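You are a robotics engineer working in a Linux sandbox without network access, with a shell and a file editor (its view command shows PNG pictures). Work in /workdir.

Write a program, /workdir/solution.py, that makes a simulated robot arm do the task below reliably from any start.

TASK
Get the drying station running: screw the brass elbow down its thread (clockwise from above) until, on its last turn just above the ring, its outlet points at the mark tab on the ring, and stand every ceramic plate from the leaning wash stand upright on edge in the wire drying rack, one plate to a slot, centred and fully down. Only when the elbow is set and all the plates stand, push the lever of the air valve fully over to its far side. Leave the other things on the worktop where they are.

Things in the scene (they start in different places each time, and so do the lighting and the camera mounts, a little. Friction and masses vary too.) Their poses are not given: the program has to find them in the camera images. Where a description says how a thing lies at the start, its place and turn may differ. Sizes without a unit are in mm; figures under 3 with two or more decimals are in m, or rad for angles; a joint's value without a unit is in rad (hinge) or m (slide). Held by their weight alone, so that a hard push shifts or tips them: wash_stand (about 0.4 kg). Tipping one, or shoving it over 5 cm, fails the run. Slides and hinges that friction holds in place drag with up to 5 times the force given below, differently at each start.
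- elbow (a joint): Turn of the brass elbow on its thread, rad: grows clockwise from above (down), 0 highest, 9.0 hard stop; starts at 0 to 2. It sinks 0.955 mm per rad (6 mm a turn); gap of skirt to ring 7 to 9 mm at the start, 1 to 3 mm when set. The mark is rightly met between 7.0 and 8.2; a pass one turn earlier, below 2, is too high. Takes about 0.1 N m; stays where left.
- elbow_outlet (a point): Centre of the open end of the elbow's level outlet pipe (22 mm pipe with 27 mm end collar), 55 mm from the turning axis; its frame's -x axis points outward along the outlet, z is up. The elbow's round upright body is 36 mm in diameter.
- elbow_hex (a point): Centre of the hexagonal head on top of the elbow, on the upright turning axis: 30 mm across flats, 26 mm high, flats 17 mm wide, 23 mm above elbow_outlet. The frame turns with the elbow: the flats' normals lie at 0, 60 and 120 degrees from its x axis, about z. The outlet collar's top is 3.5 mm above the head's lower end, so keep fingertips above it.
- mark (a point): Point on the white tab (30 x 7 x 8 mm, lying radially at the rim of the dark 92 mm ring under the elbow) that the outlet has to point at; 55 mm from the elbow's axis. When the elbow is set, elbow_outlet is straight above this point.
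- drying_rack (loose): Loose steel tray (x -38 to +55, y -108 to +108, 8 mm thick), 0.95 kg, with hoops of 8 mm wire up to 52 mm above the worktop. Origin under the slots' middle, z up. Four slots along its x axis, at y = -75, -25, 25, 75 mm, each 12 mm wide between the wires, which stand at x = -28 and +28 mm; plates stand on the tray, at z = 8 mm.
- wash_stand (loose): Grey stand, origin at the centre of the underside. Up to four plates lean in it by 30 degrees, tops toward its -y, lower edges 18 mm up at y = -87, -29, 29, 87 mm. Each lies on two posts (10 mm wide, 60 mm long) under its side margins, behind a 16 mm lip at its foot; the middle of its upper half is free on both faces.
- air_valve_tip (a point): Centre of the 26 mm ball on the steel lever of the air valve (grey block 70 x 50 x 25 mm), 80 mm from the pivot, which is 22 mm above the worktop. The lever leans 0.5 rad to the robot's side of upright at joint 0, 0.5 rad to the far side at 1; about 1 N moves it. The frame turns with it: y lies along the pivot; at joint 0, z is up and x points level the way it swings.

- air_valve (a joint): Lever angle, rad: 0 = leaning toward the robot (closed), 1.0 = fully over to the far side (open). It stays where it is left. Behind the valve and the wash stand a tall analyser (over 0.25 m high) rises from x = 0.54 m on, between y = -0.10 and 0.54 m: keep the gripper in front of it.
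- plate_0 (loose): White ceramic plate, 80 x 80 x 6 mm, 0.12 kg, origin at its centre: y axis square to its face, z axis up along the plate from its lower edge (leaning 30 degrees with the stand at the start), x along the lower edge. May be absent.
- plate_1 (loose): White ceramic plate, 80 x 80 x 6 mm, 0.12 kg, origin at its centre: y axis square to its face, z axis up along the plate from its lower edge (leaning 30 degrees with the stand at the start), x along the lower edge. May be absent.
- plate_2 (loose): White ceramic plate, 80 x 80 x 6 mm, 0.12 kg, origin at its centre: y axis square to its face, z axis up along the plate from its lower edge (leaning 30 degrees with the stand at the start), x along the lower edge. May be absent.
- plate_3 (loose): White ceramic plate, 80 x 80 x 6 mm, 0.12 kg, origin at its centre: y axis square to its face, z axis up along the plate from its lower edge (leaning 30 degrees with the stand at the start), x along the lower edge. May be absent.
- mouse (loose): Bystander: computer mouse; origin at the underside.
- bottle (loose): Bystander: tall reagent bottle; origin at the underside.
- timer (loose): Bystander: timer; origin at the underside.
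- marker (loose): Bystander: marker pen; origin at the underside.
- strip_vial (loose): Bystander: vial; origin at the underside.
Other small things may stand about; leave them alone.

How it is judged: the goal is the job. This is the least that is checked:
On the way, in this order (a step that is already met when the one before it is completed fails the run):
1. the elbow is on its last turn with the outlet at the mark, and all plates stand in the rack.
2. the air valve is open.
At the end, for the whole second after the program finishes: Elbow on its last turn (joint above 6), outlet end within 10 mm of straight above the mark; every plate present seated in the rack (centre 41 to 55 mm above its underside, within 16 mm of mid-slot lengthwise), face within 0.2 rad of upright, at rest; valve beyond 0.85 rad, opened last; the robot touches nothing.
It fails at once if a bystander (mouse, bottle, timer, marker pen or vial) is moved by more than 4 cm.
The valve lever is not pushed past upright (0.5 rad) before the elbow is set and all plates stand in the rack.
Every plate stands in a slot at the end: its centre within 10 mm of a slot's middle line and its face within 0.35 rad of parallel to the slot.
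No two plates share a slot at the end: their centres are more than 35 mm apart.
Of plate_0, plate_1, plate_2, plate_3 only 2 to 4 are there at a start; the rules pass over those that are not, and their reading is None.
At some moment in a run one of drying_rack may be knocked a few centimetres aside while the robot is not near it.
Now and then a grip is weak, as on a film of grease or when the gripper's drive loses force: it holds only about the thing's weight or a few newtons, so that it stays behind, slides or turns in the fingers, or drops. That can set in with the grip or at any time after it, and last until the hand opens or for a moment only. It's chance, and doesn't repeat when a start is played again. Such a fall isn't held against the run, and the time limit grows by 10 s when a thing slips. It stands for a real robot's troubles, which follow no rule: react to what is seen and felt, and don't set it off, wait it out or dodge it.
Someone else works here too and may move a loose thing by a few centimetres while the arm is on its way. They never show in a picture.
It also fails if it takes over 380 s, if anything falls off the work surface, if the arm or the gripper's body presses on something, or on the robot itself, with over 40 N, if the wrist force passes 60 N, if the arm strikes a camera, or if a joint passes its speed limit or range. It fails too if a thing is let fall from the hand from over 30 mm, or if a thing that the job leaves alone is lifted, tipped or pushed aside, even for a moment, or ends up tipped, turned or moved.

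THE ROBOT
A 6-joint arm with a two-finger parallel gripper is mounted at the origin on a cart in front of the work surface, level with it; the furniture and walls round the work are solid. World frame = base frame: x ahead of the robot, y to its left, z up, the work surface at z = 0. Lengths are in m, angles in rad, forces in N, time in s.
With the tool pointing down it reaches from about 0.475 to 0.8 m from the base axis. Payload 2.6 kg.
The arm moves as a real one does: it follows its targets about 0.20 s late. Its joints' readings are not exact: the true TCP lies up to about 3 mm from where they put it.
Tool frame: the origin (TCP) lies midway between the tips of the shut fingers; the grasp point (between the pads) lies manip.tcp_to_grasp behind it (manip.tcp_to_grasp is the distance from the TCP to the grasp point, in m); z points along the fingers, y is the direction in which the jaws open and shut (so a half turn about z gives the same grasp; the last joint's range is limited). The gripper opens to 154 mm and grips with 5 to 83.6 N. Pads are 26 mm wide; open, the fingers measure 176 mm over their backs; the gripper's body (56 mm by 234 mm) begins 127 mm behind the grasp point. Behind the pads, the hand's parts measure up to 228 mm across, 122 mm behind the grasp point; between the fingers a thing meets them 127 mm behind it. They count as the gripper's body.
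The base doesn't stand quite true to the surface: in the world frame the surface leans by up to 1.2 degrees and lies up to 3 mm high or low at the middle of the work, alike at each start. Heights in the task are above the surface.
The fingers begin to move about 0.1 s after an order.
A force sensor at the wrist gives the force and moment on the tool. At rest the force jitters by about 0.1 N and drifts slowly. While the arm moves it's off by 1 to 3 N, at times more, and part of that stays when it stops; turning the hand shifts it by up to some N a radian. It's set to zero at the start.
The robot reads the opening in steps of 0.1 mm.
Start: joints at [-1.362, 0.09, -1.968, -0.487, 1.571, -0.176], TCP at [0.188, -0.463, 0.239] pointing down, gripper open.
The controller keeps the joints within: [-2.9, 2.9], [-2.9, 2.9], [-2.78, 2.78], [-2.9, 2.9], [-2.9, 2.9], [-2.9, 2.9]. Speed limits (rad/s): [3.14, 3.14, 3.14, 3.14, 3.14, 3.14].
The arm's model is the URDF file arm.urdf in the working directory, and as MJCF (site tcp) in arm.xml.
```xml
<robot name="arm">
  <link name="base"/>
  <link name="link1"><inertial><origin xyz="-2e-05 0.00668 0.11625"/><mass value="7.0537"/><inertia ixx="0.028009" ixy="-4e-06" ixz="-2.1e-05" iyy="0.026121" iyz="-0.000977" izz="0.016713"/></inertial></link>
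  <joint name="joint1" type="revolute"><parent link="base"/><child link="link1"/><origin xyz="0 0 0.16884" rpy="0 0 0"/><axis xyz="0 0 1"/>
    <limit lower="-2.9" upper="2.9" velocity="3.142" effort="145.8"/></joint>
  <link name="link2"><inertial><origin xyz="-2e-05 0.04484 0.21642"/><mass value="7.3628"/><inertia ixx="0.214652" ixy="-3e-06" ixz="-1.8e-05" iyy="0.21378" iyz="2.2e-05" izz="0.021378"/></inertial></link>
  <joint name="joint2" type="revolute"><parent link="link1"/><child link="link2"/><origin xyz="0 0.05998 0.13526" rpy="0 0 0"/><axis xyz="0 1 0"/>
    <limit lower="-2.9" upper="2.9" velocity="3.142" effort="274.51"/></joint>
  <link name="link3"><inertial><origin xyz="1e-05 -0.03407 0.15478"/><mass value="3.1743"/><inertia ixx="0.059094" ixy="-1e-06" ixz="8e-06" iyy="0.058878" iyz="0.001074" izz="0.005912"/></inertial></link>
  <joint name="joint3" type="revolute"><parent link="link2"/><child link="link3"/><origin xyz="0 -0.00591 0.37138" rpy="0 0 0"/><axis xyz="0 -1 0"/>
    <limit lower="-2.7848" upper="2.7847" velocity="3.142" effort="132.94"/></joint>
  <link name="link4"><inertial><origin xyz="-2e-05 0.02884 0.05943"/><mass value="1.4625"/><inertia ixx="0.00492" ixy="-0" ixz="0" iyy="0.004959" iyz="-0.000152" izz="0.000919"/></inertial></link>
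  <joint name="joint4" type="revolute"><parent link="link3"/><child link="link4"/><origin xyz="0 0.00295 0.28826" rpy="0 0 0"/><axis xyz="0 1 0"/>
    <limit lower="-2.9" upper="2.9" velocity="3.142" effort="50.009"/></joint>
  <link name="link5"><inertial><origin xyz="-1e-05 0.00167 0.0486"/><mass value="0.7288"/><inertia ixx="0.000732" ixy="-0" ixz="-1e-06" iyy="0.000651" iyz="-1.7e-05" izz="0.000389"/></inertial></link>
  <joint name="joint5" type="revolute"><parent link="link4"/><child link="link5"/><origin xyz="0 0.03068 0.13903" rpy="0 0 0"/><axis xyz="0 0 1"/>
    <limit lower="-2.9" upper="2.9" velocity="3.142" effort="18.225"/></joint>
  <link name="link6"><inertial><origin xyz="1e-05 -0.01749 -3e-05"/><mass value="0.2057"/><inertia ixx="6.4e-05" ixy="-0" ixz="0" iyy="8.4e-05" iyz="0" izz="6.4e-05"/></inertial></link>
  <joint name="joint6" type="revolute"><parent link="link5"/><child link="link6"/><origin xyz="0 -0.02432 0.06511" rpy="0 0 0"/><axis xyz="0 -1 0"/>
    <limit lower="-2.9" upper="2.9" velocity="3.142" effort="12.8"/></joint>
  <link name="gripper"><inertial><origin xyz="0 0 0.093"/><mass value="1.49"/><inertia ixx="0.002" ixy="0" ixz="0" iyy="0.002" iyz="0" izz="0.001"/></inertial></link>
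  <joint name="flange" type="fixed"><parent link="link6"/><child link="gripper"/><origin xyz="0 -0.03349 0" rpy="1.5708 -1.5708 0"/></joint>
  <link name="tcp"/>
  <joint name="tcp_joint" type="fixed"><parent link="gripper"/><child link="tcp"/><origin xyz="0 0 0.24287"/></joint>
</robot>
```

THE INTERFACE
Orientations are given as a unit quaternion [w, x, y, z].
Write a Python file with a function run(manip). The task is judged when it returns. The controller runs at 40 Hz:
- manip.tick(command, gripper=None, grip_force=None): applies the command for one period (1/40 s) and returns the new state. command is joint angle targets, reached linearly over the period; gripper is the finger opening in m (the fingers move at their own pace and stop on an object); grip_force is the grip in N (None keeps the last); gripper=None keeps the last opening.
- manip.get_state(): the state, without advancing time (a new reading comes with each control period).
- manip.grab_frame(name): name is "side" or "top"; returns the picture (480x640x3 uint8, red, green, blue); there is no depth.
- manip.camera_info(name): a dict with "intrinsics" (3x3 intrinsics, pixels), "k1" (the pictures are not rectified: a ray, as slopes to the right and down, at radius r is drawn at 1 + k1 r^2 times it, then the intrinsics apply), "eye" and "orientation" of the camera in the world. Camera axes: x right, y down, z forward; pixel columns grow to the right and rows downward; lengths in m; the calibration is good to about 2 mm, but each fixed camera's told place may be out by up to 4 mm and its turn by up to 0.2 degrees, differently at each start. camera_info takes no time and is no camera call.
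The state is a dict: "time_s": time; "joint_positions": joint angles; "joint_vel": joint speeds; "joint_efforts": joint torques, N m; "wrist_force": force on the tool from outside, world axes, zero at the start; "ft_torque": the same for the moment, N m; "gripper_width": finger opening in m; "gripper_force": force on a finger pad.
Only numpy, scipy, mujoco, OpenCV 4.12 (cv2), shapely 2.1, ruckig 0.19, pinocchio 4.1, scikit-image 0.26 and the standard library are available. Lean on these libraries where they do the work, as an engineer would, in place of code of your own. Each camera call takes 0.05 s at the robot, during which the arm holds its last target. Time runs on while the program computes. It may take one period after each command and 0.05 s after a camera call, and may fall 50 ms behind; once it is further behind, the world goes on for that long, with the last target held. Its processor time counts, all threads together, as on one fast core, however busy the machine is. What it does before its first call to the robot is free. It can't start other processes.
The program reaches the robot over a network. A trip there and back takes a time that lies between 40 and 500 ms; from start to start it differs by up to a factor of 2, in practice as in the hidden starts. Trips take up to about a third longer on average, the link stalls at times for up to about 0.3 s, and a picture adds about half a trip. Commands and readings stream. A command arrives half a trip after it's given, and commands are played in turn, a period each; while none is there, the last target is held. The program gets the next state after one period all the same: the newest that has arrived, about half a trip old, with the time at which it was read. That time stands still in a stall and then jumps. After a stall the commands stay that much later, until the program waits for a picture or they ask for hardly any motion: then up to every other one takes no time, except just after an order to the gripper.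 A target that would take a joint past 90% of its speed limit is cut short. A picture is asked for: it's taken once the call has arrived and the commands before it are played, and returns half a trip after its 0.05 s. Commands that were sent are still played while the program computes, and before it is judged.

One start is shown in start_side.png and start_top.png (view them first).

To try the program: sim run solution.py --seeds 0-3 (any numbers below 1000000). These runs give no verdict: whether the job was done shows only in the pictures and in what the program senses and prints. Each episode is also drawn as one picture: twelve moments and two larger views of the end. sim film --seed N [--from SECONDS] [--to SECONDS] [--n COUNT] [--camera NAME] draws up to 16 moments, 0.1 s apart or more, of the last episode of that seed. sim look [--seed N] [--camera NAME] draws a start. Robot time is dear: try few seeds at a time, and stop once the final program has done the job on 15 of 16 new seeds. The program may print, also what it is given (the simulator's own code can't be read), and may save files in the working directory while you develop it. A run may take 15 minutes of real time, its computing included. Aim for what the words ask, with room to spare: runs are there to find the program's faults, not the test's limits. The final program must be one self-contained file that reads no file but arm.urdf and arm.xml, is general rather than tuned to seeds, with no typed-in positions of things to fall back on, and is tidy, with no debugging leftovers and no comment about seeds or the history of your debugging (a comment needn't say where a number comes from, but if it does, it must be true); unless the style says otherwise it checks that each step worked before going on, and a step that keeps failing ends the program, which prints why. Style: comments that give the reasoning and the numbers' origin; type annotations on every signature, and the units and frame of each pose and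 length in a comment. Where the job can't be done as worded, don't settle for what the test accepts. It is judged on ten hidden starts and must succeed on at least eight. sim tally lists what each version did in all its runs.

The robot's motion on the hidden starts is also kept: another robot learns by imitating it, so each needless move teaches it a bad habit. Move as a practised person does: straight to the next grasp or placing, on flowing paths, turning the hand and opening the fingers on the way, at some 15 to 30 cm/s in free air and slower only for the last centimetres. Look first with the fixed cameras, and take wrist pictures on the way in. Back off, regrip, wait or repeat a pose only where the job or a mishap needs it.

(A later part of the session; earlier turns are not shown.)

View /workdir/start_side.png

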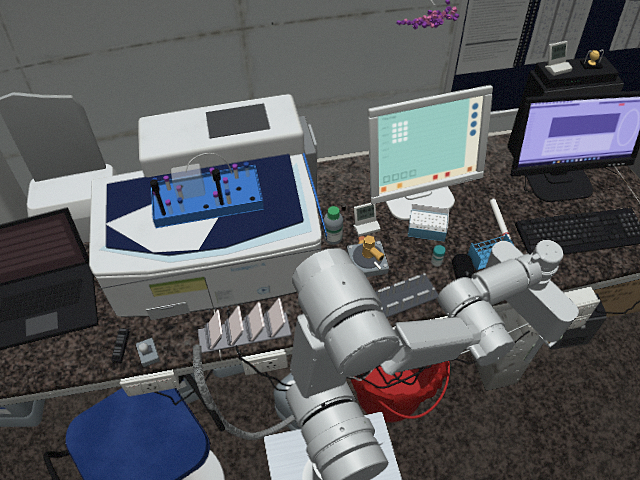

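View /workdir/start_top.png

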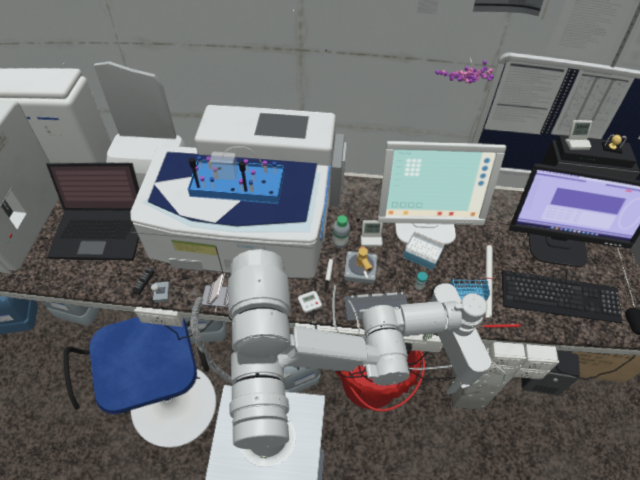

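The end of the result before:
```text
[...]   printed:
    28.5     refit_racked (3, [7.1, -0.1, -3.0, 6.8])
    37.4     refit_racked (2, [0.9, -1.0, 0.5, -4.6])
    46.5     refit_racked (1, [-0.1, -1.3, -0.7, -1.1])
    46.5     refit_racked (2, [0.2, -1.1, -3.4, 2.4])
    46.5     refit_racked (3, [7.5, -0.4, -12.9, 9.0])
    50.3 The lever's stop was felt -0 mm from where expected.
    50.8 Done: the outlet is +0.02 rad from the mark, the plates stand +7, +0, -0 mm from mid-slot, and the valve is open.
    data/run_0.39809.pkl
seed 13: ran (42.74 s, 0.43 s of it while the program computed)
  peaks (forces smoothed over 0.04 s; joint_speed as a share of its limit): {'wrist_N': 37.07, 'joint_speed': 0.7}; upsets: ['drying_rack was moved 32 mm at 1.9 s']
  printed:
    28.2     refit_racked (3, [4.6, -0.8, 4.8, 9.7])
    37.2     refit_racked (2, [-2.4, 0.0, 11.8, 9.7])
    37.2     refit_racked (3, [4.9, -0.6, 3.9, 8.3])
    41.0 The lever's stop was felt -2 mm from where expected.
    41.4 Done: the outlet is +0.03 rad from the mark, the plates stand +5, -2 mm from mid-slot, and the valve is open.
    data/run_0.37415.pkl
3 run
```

```bash
cd /workdir && sed -n 296,424p solution.py
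```

```bash
cd /workdir && cat src/f_arm.py
```

```bash
cd /workdir && cat src/g_elbow.py src/h_grasp.py
```

```bash
cd /workdir && cat src/i_job.py
```

```text
        """The share of the mesh's outline that the arm does not hide."""
        outline = self.camera.outline(mesh)
        return float(self.free[outline > 0].sum() / max(outline.sum(), 1))


class Patch:
    """The part of a view round one thing, with the colours that explain it best."""

    def __init__(self, view: View, mesh: Mesh, margin: int = 5) -> None:
        self.camera, self.window = view.camera, view.camera.window(mesh, margin)
        left, top, right, bottom = self.window
        self.image = view.image[top:bottom, left:right].astype(np.float32)
        self.free = view.free[top:bottom, left:right]
        self.colours = NOMINAL_COLOURS
        self.scale = np.zeros_like(self.image)  # 1 / expected scatter, per pixel and colour axis
        self.near = self.free  # the pixels that count: free, and on or next to the thing
        self.margin, self.margin_only = margin, self.free

    def adapt(self, mesh: Mesh) -> None:
        """Choose and weigh the pixels, and find the colours, with the thing at `mesh`."""
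        cover = self.camera.coverage(mesh, self.window)
        granite = cover[..., 0]
        grown = cv2.dilate((granite < 0.5).astype(np.uint8), np.ones((2 * self.margin - 1,) * 2, np.uint8))
        self.near, self.margin_only = self.free & (grown > 0), granite > 0.9
        # Scatter in grey levels: model error and noise everywhere, plus the speckle on granite.
        scatter = np.stack([np.hypot(10.0, 28.0 * granite), *[np.full_like(granite, 4.0)] * 2], -1)
        self.scale = self.near[..., None] / scatter
        self.relight(cover)

    def relight(self, cover: Array) -> None:
        """Robust least squares for the colours, given each one's share of every pixel."""
        a, b, scale = cover[self.near], self.image[self.near], self.scale[self.near]
        weights = np.ones(len(a), np.float32)
        for _ in range(3):
            weighted = a.T * weights
            # A light pull towards the rough colours settles those that are hardly seen.
            self.colours = np.linalg.solve(weighted @ a + 0.05 * np.eye(a.shape[1]), weighted @ b + 0.05 * NOMINAL_COLOURS)
            weights = self.trust((b - a @ self.colours) @ COLOUR_AXES * scale)

    @staticmethod
    def trust(errors: Array) -> Array:
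        """Cauchy weights, so that cables and neighbours in the patch count for little."""
        return 1 / (1 + (errors ** 2).sum(-1) / 12)

    def errors(self, mesh: Mesh) -> Array:
        """Picture less drawing (n, 3) over the pixels that count, in units of the expected scatter."""
        difference = self.image - self.camera.draw(mesh, self.window, self.colours)
        return difference[self.near] @ COLOUR_AXES * self.scale[self.near]

    def cost(self, mesh: Mesh) -> float:
        """The robust mismatch, summed over the pixels that count."""
        return float(-np.log(self.trust(self.errors(mesh))).sum())

    def likeness(self, mesh: Mesh) -> float:
        """Correlation of drawing and picture, 1 at best. Neighbours in the margin count for little."""
        if self.near.sum() < 30:
            return 0.0
        weights = np.where(self.margin_only[self.near], self.trust(self.errors(mesh)), 1.0)
        pair = [contrast(picture)[self.near] for picture in (self.image, self.camera.draw(mesh, self.window, self.colours))]
        a, b = ((p - np.average(p, 0, weights)) * np.sqrt(weights)[:, None] for p in pair)
        return float((a * b).sum() / (np.linalg.norm(a) * np.linalg.norm(b) + 1e-6))


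def contrast(image: Array) -> Array:
    """The picture along the colour axes, with the speckle's axis played down."""
    return (image.astype(np.float32) @ COLOUR_AXES) * np.float32([0.3, 1.0, 1.0])


def fit(views: Sequence[View], model: Callable[[Array], Mesh], guess: Vector, steps: Vector,
        rounds: int = 8, focus: Mesh | None = None) -> tuple[Array, float]:
    """Gauss-Newton on the model's parameters; returns them and the likeness reached.

    `steps` are the finite differences, each worth about a third of a pixel. A step of 0 holds
    that parameter. With `focus`, only the pixels round that part of the model count.
    """
    params, steps = np.array(guess, float), np.diag(steps)[np.flatnonzero(steps)]
    patches = [Patch(view, focus or model(params)) for view in views]
    for i in range(rounds):
        mesh = model(params)
        if i % 2 == 0:
            for patch in patches:
                patch.adapt(mesh)
        errors = np.concatenate([p.errors(mesh) for p in patches])
        root = np.sqrt(Patch.trust(errors))[:, None]
        # The differences go to either side in turn, so that neither side is favoured.
        steps = -steps
        nudged = [model(params + step) for step in steps]
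        slopes = np.array([((errors - np.concatenate([p.errors(m) for p in patches])) * root).ravel() for m in nudged])
        move = np.linalg.solve(slopes @ slopes.T + np.eye(len(steps)), slopes @ (errors * root).ravel())
        params = params + np.clip(1.3 * move, -4, 4) @ steps  # reweighted steps fall short; 1.3 makes up
        if i >= 1 and np.abs(move).max() < 0.15:
            break
    mesh = model(params)
    return params, float(np.mean([p.likeness(mesh) for p in patches]))


def search(view: View, shapes: Sequence[Mesh], region: Vector, height: float) -> tuple[int, Array, float]:
    """Which of `shapes` (each about the origin) shows in `region`, and where.

    `region` is (x min, x max, y min, y max), m. Picture and drawings are rectified on the level
    plane at `height` (m), where a thing looks much the same wherever it stands, and correlated.
    Returns the shape's index, its place (x, y; m) and the correlation.
    """
    cell, camera = 0.003, view.camera
    middle = np.array([region[0] + region[1], region[2] + region[3], 0.0]) / 2
    corners = np.concatenate([s.quads.reshape(-1, 3) for s in shapes]) + middle
    shadow = camera.eye + (corners - camera.eye) * ((camera.eye[2] - height) / (camera.eye[2] - corners[:, 2:]))
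    low, high = shadow.min(0)[:2] - 0.012, shadow.max(0)[:2] + 0.012
    reach = np.round(np.array([region[1] - region[0], region[3] - region[2]]) / 2 / cell).astype(int)
    axes = [low[k] + cell * np.arange(-reach[k], int((high[k] - low[k]) / cell) + reach[k]) for k in (0, 1)]
    x, y = np.meshgrid(*axes, indexing="ij")
    pixels = camera.project(np.stack([x, y, np.full_like(x, height)], -1)).astype(np.float32)
    picture = contrast(cv2.remap(view.image, pixels, None, cv2.INTER_LINEAR))
    free = cv2.remap(view.free.astype(np.uint8), pixels, None, cv2.INTER_NEAREST) > 0
    own = pixels[reach[0]:len(x) - reach[0], reach[1]:x.shape[1] - reach[1]]
    templates = []
    for shape in shapes:
        mesh = shape.moved(middle, np.eye(3))
        window = camera.window(mesh, 2)
        drawing = camera.draw(mesh, window, NOMINAL_COLOURS)
        templates.append(contrast(cv2.remap(drawing, own - np.float32(window[:2]), None, cv2.INTER_LINEAR,
                                            borderMode=cv2.BORDER_REPLICATE)))
    # Gaudy neighbours would outshine a grey thing: pixels far outside its colours are blanked too.
    least, most = templates[0].min((0, 1)), templates[0].max((0, 1))
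    free &= ((picture > least - 16) & (picture < most + 16))[..., 1:].all(-1)
    if not free.any():
        return 0, middle[:2], 0.0
    picture = np.clip(picture, least - 4, most + 4)
    picture[~free] = picture[free].mean(0)
```

```text
# ---------------------------------------------------------------------------------------------
# Moving. A hand pose is (x, y, z, yaw, roll, pitch): the TCP in m, then turns in rad about z, the
# new x and the new y. With all three at zero the fingers point down and the jaws open along y.
# ---------------------------------------------------------------------------------------------

PERIOD = 1 / 40
FINGERS_DOWN = np.diag([1.0, -1.0, -1.0])
FREE_SPEED, NEAR_SPEED = 0.27, 0.07  # m/s: in free air, and for the last centimetres
TURN_SPEED = 2.2  # rad/s, 70% of the joints' limit
WRIST_RANGE = 2.8  # rad, 0.1 short of the last joint's limit
CARRY_HEIGHT = 0.175  # m, TCP: a plate in hand clears those in the rack by 34 mm, and the elbow
# Speeds are averaged over this window (0.5 s), which rounds the corners and softens starts and stops.
BLEND = np.hanning(22)[1:-1] / np.hanning(22).sum()

# The gripper's body (by the task's sizes) and the wrist behind it; tool frame, m.
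BODY_CENTRE, BODY_SIZE = np.array([0, 0, -0.188]), np.array([0.056, 0.234, 0.10])
HAND_CORNERS = np.concatenate([BOX_CORNERS * BODY_SIZE + BODY_CENTRE, BOX_CORNERS * (0.06, 0.06, 0.07) - 0.275 * Z])
# The arm's outline as (body in arm.xml, solid in that body's frame), matched to the pictures.
ARM_SOLIDS = (
    ("link2", block("grey", (0, 0.066, 0.16), (0.076, 0.074, 0.30))),
    ("link2", rod("grey", (0, -0.005, 0.371), (0, 0.085, 0.371), 0.060)),
    ("link2", rod("grey", (0, -0.072, 0.371), (0, 0.115, 0.371), 0.053)),
    ("link3", block("grey", (0, -0.052, 0.15), (0.058, 0.045, 0.28))),
    ("link3", rod("grey", (0, -0.09, 0.288), (0, 0.065, 0.288), 0.040)),
    ("link4", rod("grey", (0, 0.031, 0), (0, 0.031, 0.2), 0.037)),
    ("link5", rod("grey", (0, 0.035, 0.065), (0, -0.06, 0.065), 0.032)),
    ("gripper", block("grey", (0, 0, 0.055), (0.056, 0.234, 0.10))))


def hand(position: Vector, yaw: float, roll: float = 0.0, pitch: float = 0.0) -> Array:
    """A hand pose."""
    return np.array([*position, yaw, roll, pitch])


def hand_axes(pose: Array) -> Array:
    """The tool's axes as columns: across the pads, along the jaws' travel, along the fingers."""
    return turn(Z, pose[3]) @ turn(X, pose[4]) @ turn(Y, pose[5]) @ FINGERS_DOWN


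def shifted(pose: Array, offset: Vector) -> Array:
    """`pose` moved by `offset` (m)."""
    return np.concatenate([pose[:3] + offset, pose[3:]])


def backed(pose: Array, distance: float) -> Array:
    """`pose` drawn back along the fingers by `distance` (m)."""
    return shifted(pose, -distance * hand_axes(pose)[:, 2])


def clear_of_analyser(pose: Array, margin: float = 0.008) -> bool:
    """Whether the gripper's body and the wrist keep `margin` (m) from the analyser, at whatever height."""
    corners = HAND_CORNERS @ hand_axes(pose).T + pose[:3]
    return MultiPoint(corners[:, :2]).convex_hull.distance(ANALYSER) > margin


def leaned_clear(pose: Array) -> Array:
    """`pose`, with its jaws along y, leaned back towards the robot as far as the analyser demands."""
    for lean in np.arange(0.0, 0.41, 0.04):
        leaned = pose - (0, 0, 0, 0, 0, lean)
        if clear_of_analyser(leaned):
            return leaned
    raise Failure("the analyser leaves no room for the hand")


Guard = Callable[[], bool]


@dataclass
class Leg:
    """A straight piece of a path."""
    goal: Array  # hand pose
    speed: float = FREE_SPEED
    opening: float | None = None  # m, ordered as the hand enters this leg


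def routed(start: Array, legs: Sequence[Leg]) -> list[Leg]:
    """`legs` from the hand pose `start`, with a way round the analyser's corner wherever they would cut it."""
    corner = np.array([*ANALYSER.bounds[:2], CARRY_HEIGHT])
    near, wide = hand(corner + (-0.05, -0.145, 0), 0.0), hand(corner + (-0.09, -0.19, 0), 0.0)
    route = []
    for leg in legs:
        # At the wide point the hand has room to take on or shed any turn.
        arriving, leaving = (np.concatenate([wide[:3], pose[3:]]) for pose in (start, leg.goal))
        for detour in ([], [near], [wide], [wide, leaving], [arriving, wide]):
            points = [start, *detour, leg.goal]
            if all(clear_of_analyser(pose, 0.004) for a, b in zip(points, points[1:])
                   for pose in np.linspace(a, b, 3 + int(np.linalg.norm((b - a) * (1, 1, 0, .15, .15, .15)) / 0.03))[1:]):
                break
        else:
            raise Failure("there is no clear way past the analyser")
        route += [replace(leg, goal=point) for point in points[1:]]
        start = leg.goal
    return route


class Arm:
    """The robot: kinematics in the bench frame, smooth paths, touch, and pictures."""

    def __init__(self, manip: Any) -> None:
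        self.manip = manip
        self.model = mujoco.MjModel.from_xml_path("arm.xml")
        shoulder = self.model.body("link1")
        shoulder.pos = BENCH_TURN.inv().apply(shoulder.pos - BENCH_ORIGIN)
        shoulder.quat = np.roll(BENCH_TURN.inv().as_quat(), 1)
        self.data = mujoco.MjData(self.model)
        self.cameras = {name: Camera(name, manip.camera_info(name)) for name in BLUR}
        self.state = manip.get_state()
        self.joints = np.array(self.state["joint_positions"])  # the last target
        self.pose = self.felt()  # the last target, as a hand pose
        self.opening, self.grip = float(self.state["gripper_width"]), 20.0  # the last order; m, N
        self.forces = deque([self.state["wrist_force"]], maxlen=12)

    def forward(self, joints: Array) -> tuple[Array, Array]:
        """The TCP's position (m) and axes."""
        self.data.qpos[:] = joints
        mujoco.mj_kinematics(self.model, self.data)
        return self.data.site_xpos[0].copy(), self.data.site_xmat[0].reshape(3, 3).copy()

    def inverse(self, pose: Array) -> Array:
        """Joint angles for `pose`, by Newton steps from the last target so that the posture is kept."""
        joints, axes, jacobian = self.joints.copy(), hand_axes(pose), np.zeros((6, 6))
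        joints[5] -= pose[3] - self.pose[3]  # or a large turn might be made the wrong way round
        for _ in range(60):
            position, rotation = self.forward(joints)
            error = np.concatenate([pose[:3] - position, cv2.Rodrigues(axes @ rotation.T)[0].ravel()])
            if np.abs(error).max() < 2e-5:
                if (np.abs(joints) > self.model.jnt_range[:, 1] - 0.02).any():
                    break
                return joints
            mujoco.mj_comPos(self.model, self.data)
            mujoco.mj_jacSite(self.model, self.data, jacobian[:3], jacobian[3:], 0)
            step = np.linalg.solve(jacobian.T @ jacobian + 1e-6 * np.eye(6), jacobian.T @ error)
            joints += step * min(1.0, 0.4 / np.abs(step).max())
        raise Failure(f"the hand cannot reach {np.round(pose, 3)}")

    def at_ease(self, pose: Array) -> bool:
        """Whether the arm reaches `pose` in its usual posture, without folding up on itself or the worktop."""
        try:
            joints = self.inverse(pose)
        except Failure:
            return False
        self.forward(joints)
        return (-2.62 < joints[2] < -0.3 and abs(joints[3]) < 2.1 and 0.3 < joints[4] < 2.84
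                and abs(joints[5]) < WRIST_RANGE and self.data.xpos[4:, 2].min() > 0.10)

    def felt(self) -> Array:
        """The hand pose by the latest joint readings."""
        joints = self.state["joint_positions"]
        position, axes = self.forward(joints)
        yaw, roll, pitch = Rotation.from_matrix(axes @ FINGERS_DOWN).as_euler("ZXY")
        rough = joints[0] - joints[5]  # the yaw with the fingers down; it tells whole turns apart
        return hand(position, rough + wrap(yaw - rough), roll, pitch)

    @property
    def width(self) -> float:
        """The fingers' opening as read (m)."""
        return self.state["gripper_width"]

    def force(self, readings: int = 3) -> Array:
        """The wrist force (N), averaged over the latest readings."""
        return np.mean(list(self.forces)[-readings:], axis=0)

    def send(self, pose: Array) -> None:
        """One control period towards `pose`."""
        self.joints, self.pose = self.inverse(pose), pose
        self.state = self.manip.tick(self.joints, self.opening, self.grip)
        self.forces.append(self.state["wrist_force"])

    def hold(self, seconds: float, until: Guard | None = None) -> bool:
        """Keep the target for `seconds`; returns True early once `until` holds."""
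        for _ in range(round(seconds / PERIOD)):
            self.send(self.pose)
            if until is not None and until():
                return True
        return False

    def path(self, legs: Sequence[Leg]) -> tuple[Array, dict[int, float]]:
        """One pose per period through all `legs` without a stop, and the periods of the finger orders."""
        steps, orders, start = [], {}, self.pose
        for leg in legs:
            change = leg.goal - start
            # Tilting swings the whole forearm round the fingertips, so it goes at a third of the rate.
            seconds = max(np.linalg.norm(change[:3]) / leg.speed, abs(change[3]) / TURN_SPEED,
                          3 * np.abs(change[4:]).max() / TURN_SPEED)
            count = max(1, round(seconds / PERIOD))
            if leg.opening is not None:
                orders[len(steps) + len(BLEND) // 2 if steps else 0] = leg.opening
            steps += [change / count] * count
            start = leg.goal
        smooth = np.apply_along_axis(np.convolve, 0, np.array(steps), BLEND)
        return self.pose + np.cumsum(smooth, axis=0), orders

    def move(self, *legs: Leg, bump: Guard | None = None, cancel: Guard | None = None) -> bool:
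        """Follow `legs`; False if cut short, at once by `bump` or gently by `cancel`."""
        poses, orders = self.path(routed(self.pose, legs))
        for i, pose in enumerate(poses):
            self.opening = orders.get(i, self.opening)
            self.send(pose)
            if bump is not None and bump():
                self.halt()
                return False
            if cancel is not None and cancel():
                for k in i + np.cumsum(np.linspace(0.9, 0.1, 9)):  # run out along the path
                    self.send(np.array([np.interp(k, np.arange(len(poses)), column) for column in poses.T]))
                return False
        return True

    def halt(self) -> None:
        """Take back the target's lead over the arm, which would otherwise be driven home."""
        start, goal = self.pose, self.felt()
        count = 3 + int(max(np.linalg.norm((goal - start)[:3]) / 0.008, np.abs(goal - start)[3:].max() / 0.05))
        for pose in np.linspace(start, goal, count + 1)[1:]:
            self.send(pose)

    def pushed(self, direction: Array, limit: float) -> Guard:
        """A guard that holds once the force along `direction` has grown by `limit` (N) from now."""
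        rest = self.force(8)
        return lambda: (self.force(2) - rest) @ direction > limit

    def arrived(self, tolerance: float = 0.002) -> bool:
        """Whether the arm has caught up with its target, to `tolerance` (m) and 0.02 rad."""
        error = self.felt() - self.pose
        return np.linalg.norm(error[:3]) < tolerance and np.abs(error[3:]).max() < 0.02

    def order_fingers(self, opening: float, grip: float | None = None) -> None:
        """Set the fingers going to `opening` (m), with `grip` (N); a picture can be taken meanwhile."""
        self.opening, self.grip = opening, grip or self.grip
        self.hold(2 * PERIOD)

    def await_grip(self) -> None:
        """Wait until the closing fingers have stopped."""
        widths: deque[float] = deque(maxlen=3)

        def stopped() -> bool:
            widths.append(self.width)
            pressing = self.state["gripper_force"] > 1.0 or self.width < 0.002
            return len(widths) == 3 and pressing and np.ptp(widths) < 0.0004

        self.hold(1.5, stopped)

    def await_release(self, thickness: float) -> None:
        """Wait until the opening fingers have let go of a thing of `thickness` (m)."""
        if not self.hold(2.0, lambda: self.width > thickness + 0.004):
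            raise Failure("the fingers do not open")

    def free_pixels(self, camera: Camera, *postures: Array) -> Array:
        """The pixels on the worktop that the arm leaves free in all of `postures` (joint angles)."""
        hidden = np.zeros((480, 640), np.uint8)
        fingers = ("gripper", block("grey", (0, 0, 0.175), (0.03, max(self.width, self.opening) + 0.03, 0.14)))
        for joints in postures:
            self.forward(joints)
            for name, solid in (*ARM_SOLIDS, fingers):
                body = self.data.body(name)
                pixels = camera.project(solid.quads.reshape(-1, 3) @ body.xmat.reshape(3, 3).T + body.xpos)
                cv2.fillConvexPoly(hidden, cv2.convexHull(np.round(pixels).astype(np.int32)), 1)
        return (cv2.dilate(hidden, np.ones((5, 5), np.uint8)) == 0) & ~camera.off_bench

    def look(self, name: str) -> View:
        """A picture. The arm may still be settling in it, between its last reading and its target."""
        image = self.manip.grab_frame(name)
        self.state = self.manip.get_state()
        camera = self.cameras[name]
        return View(camera, image, self.free_pixels(camera, self.state["joint_positions"], self.joints))

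    def would_see(self, name: str, pose: Array, mesh: Mesh) -> float:
        """The share of `mesh` that camera `name` would see with the hand at `pose`."""
        free = self.free_pixels(self.cameras[name], self.inverse(pose))
        return View(self.cameras[name], np.empty(0), free).share_seen(mesh)
```

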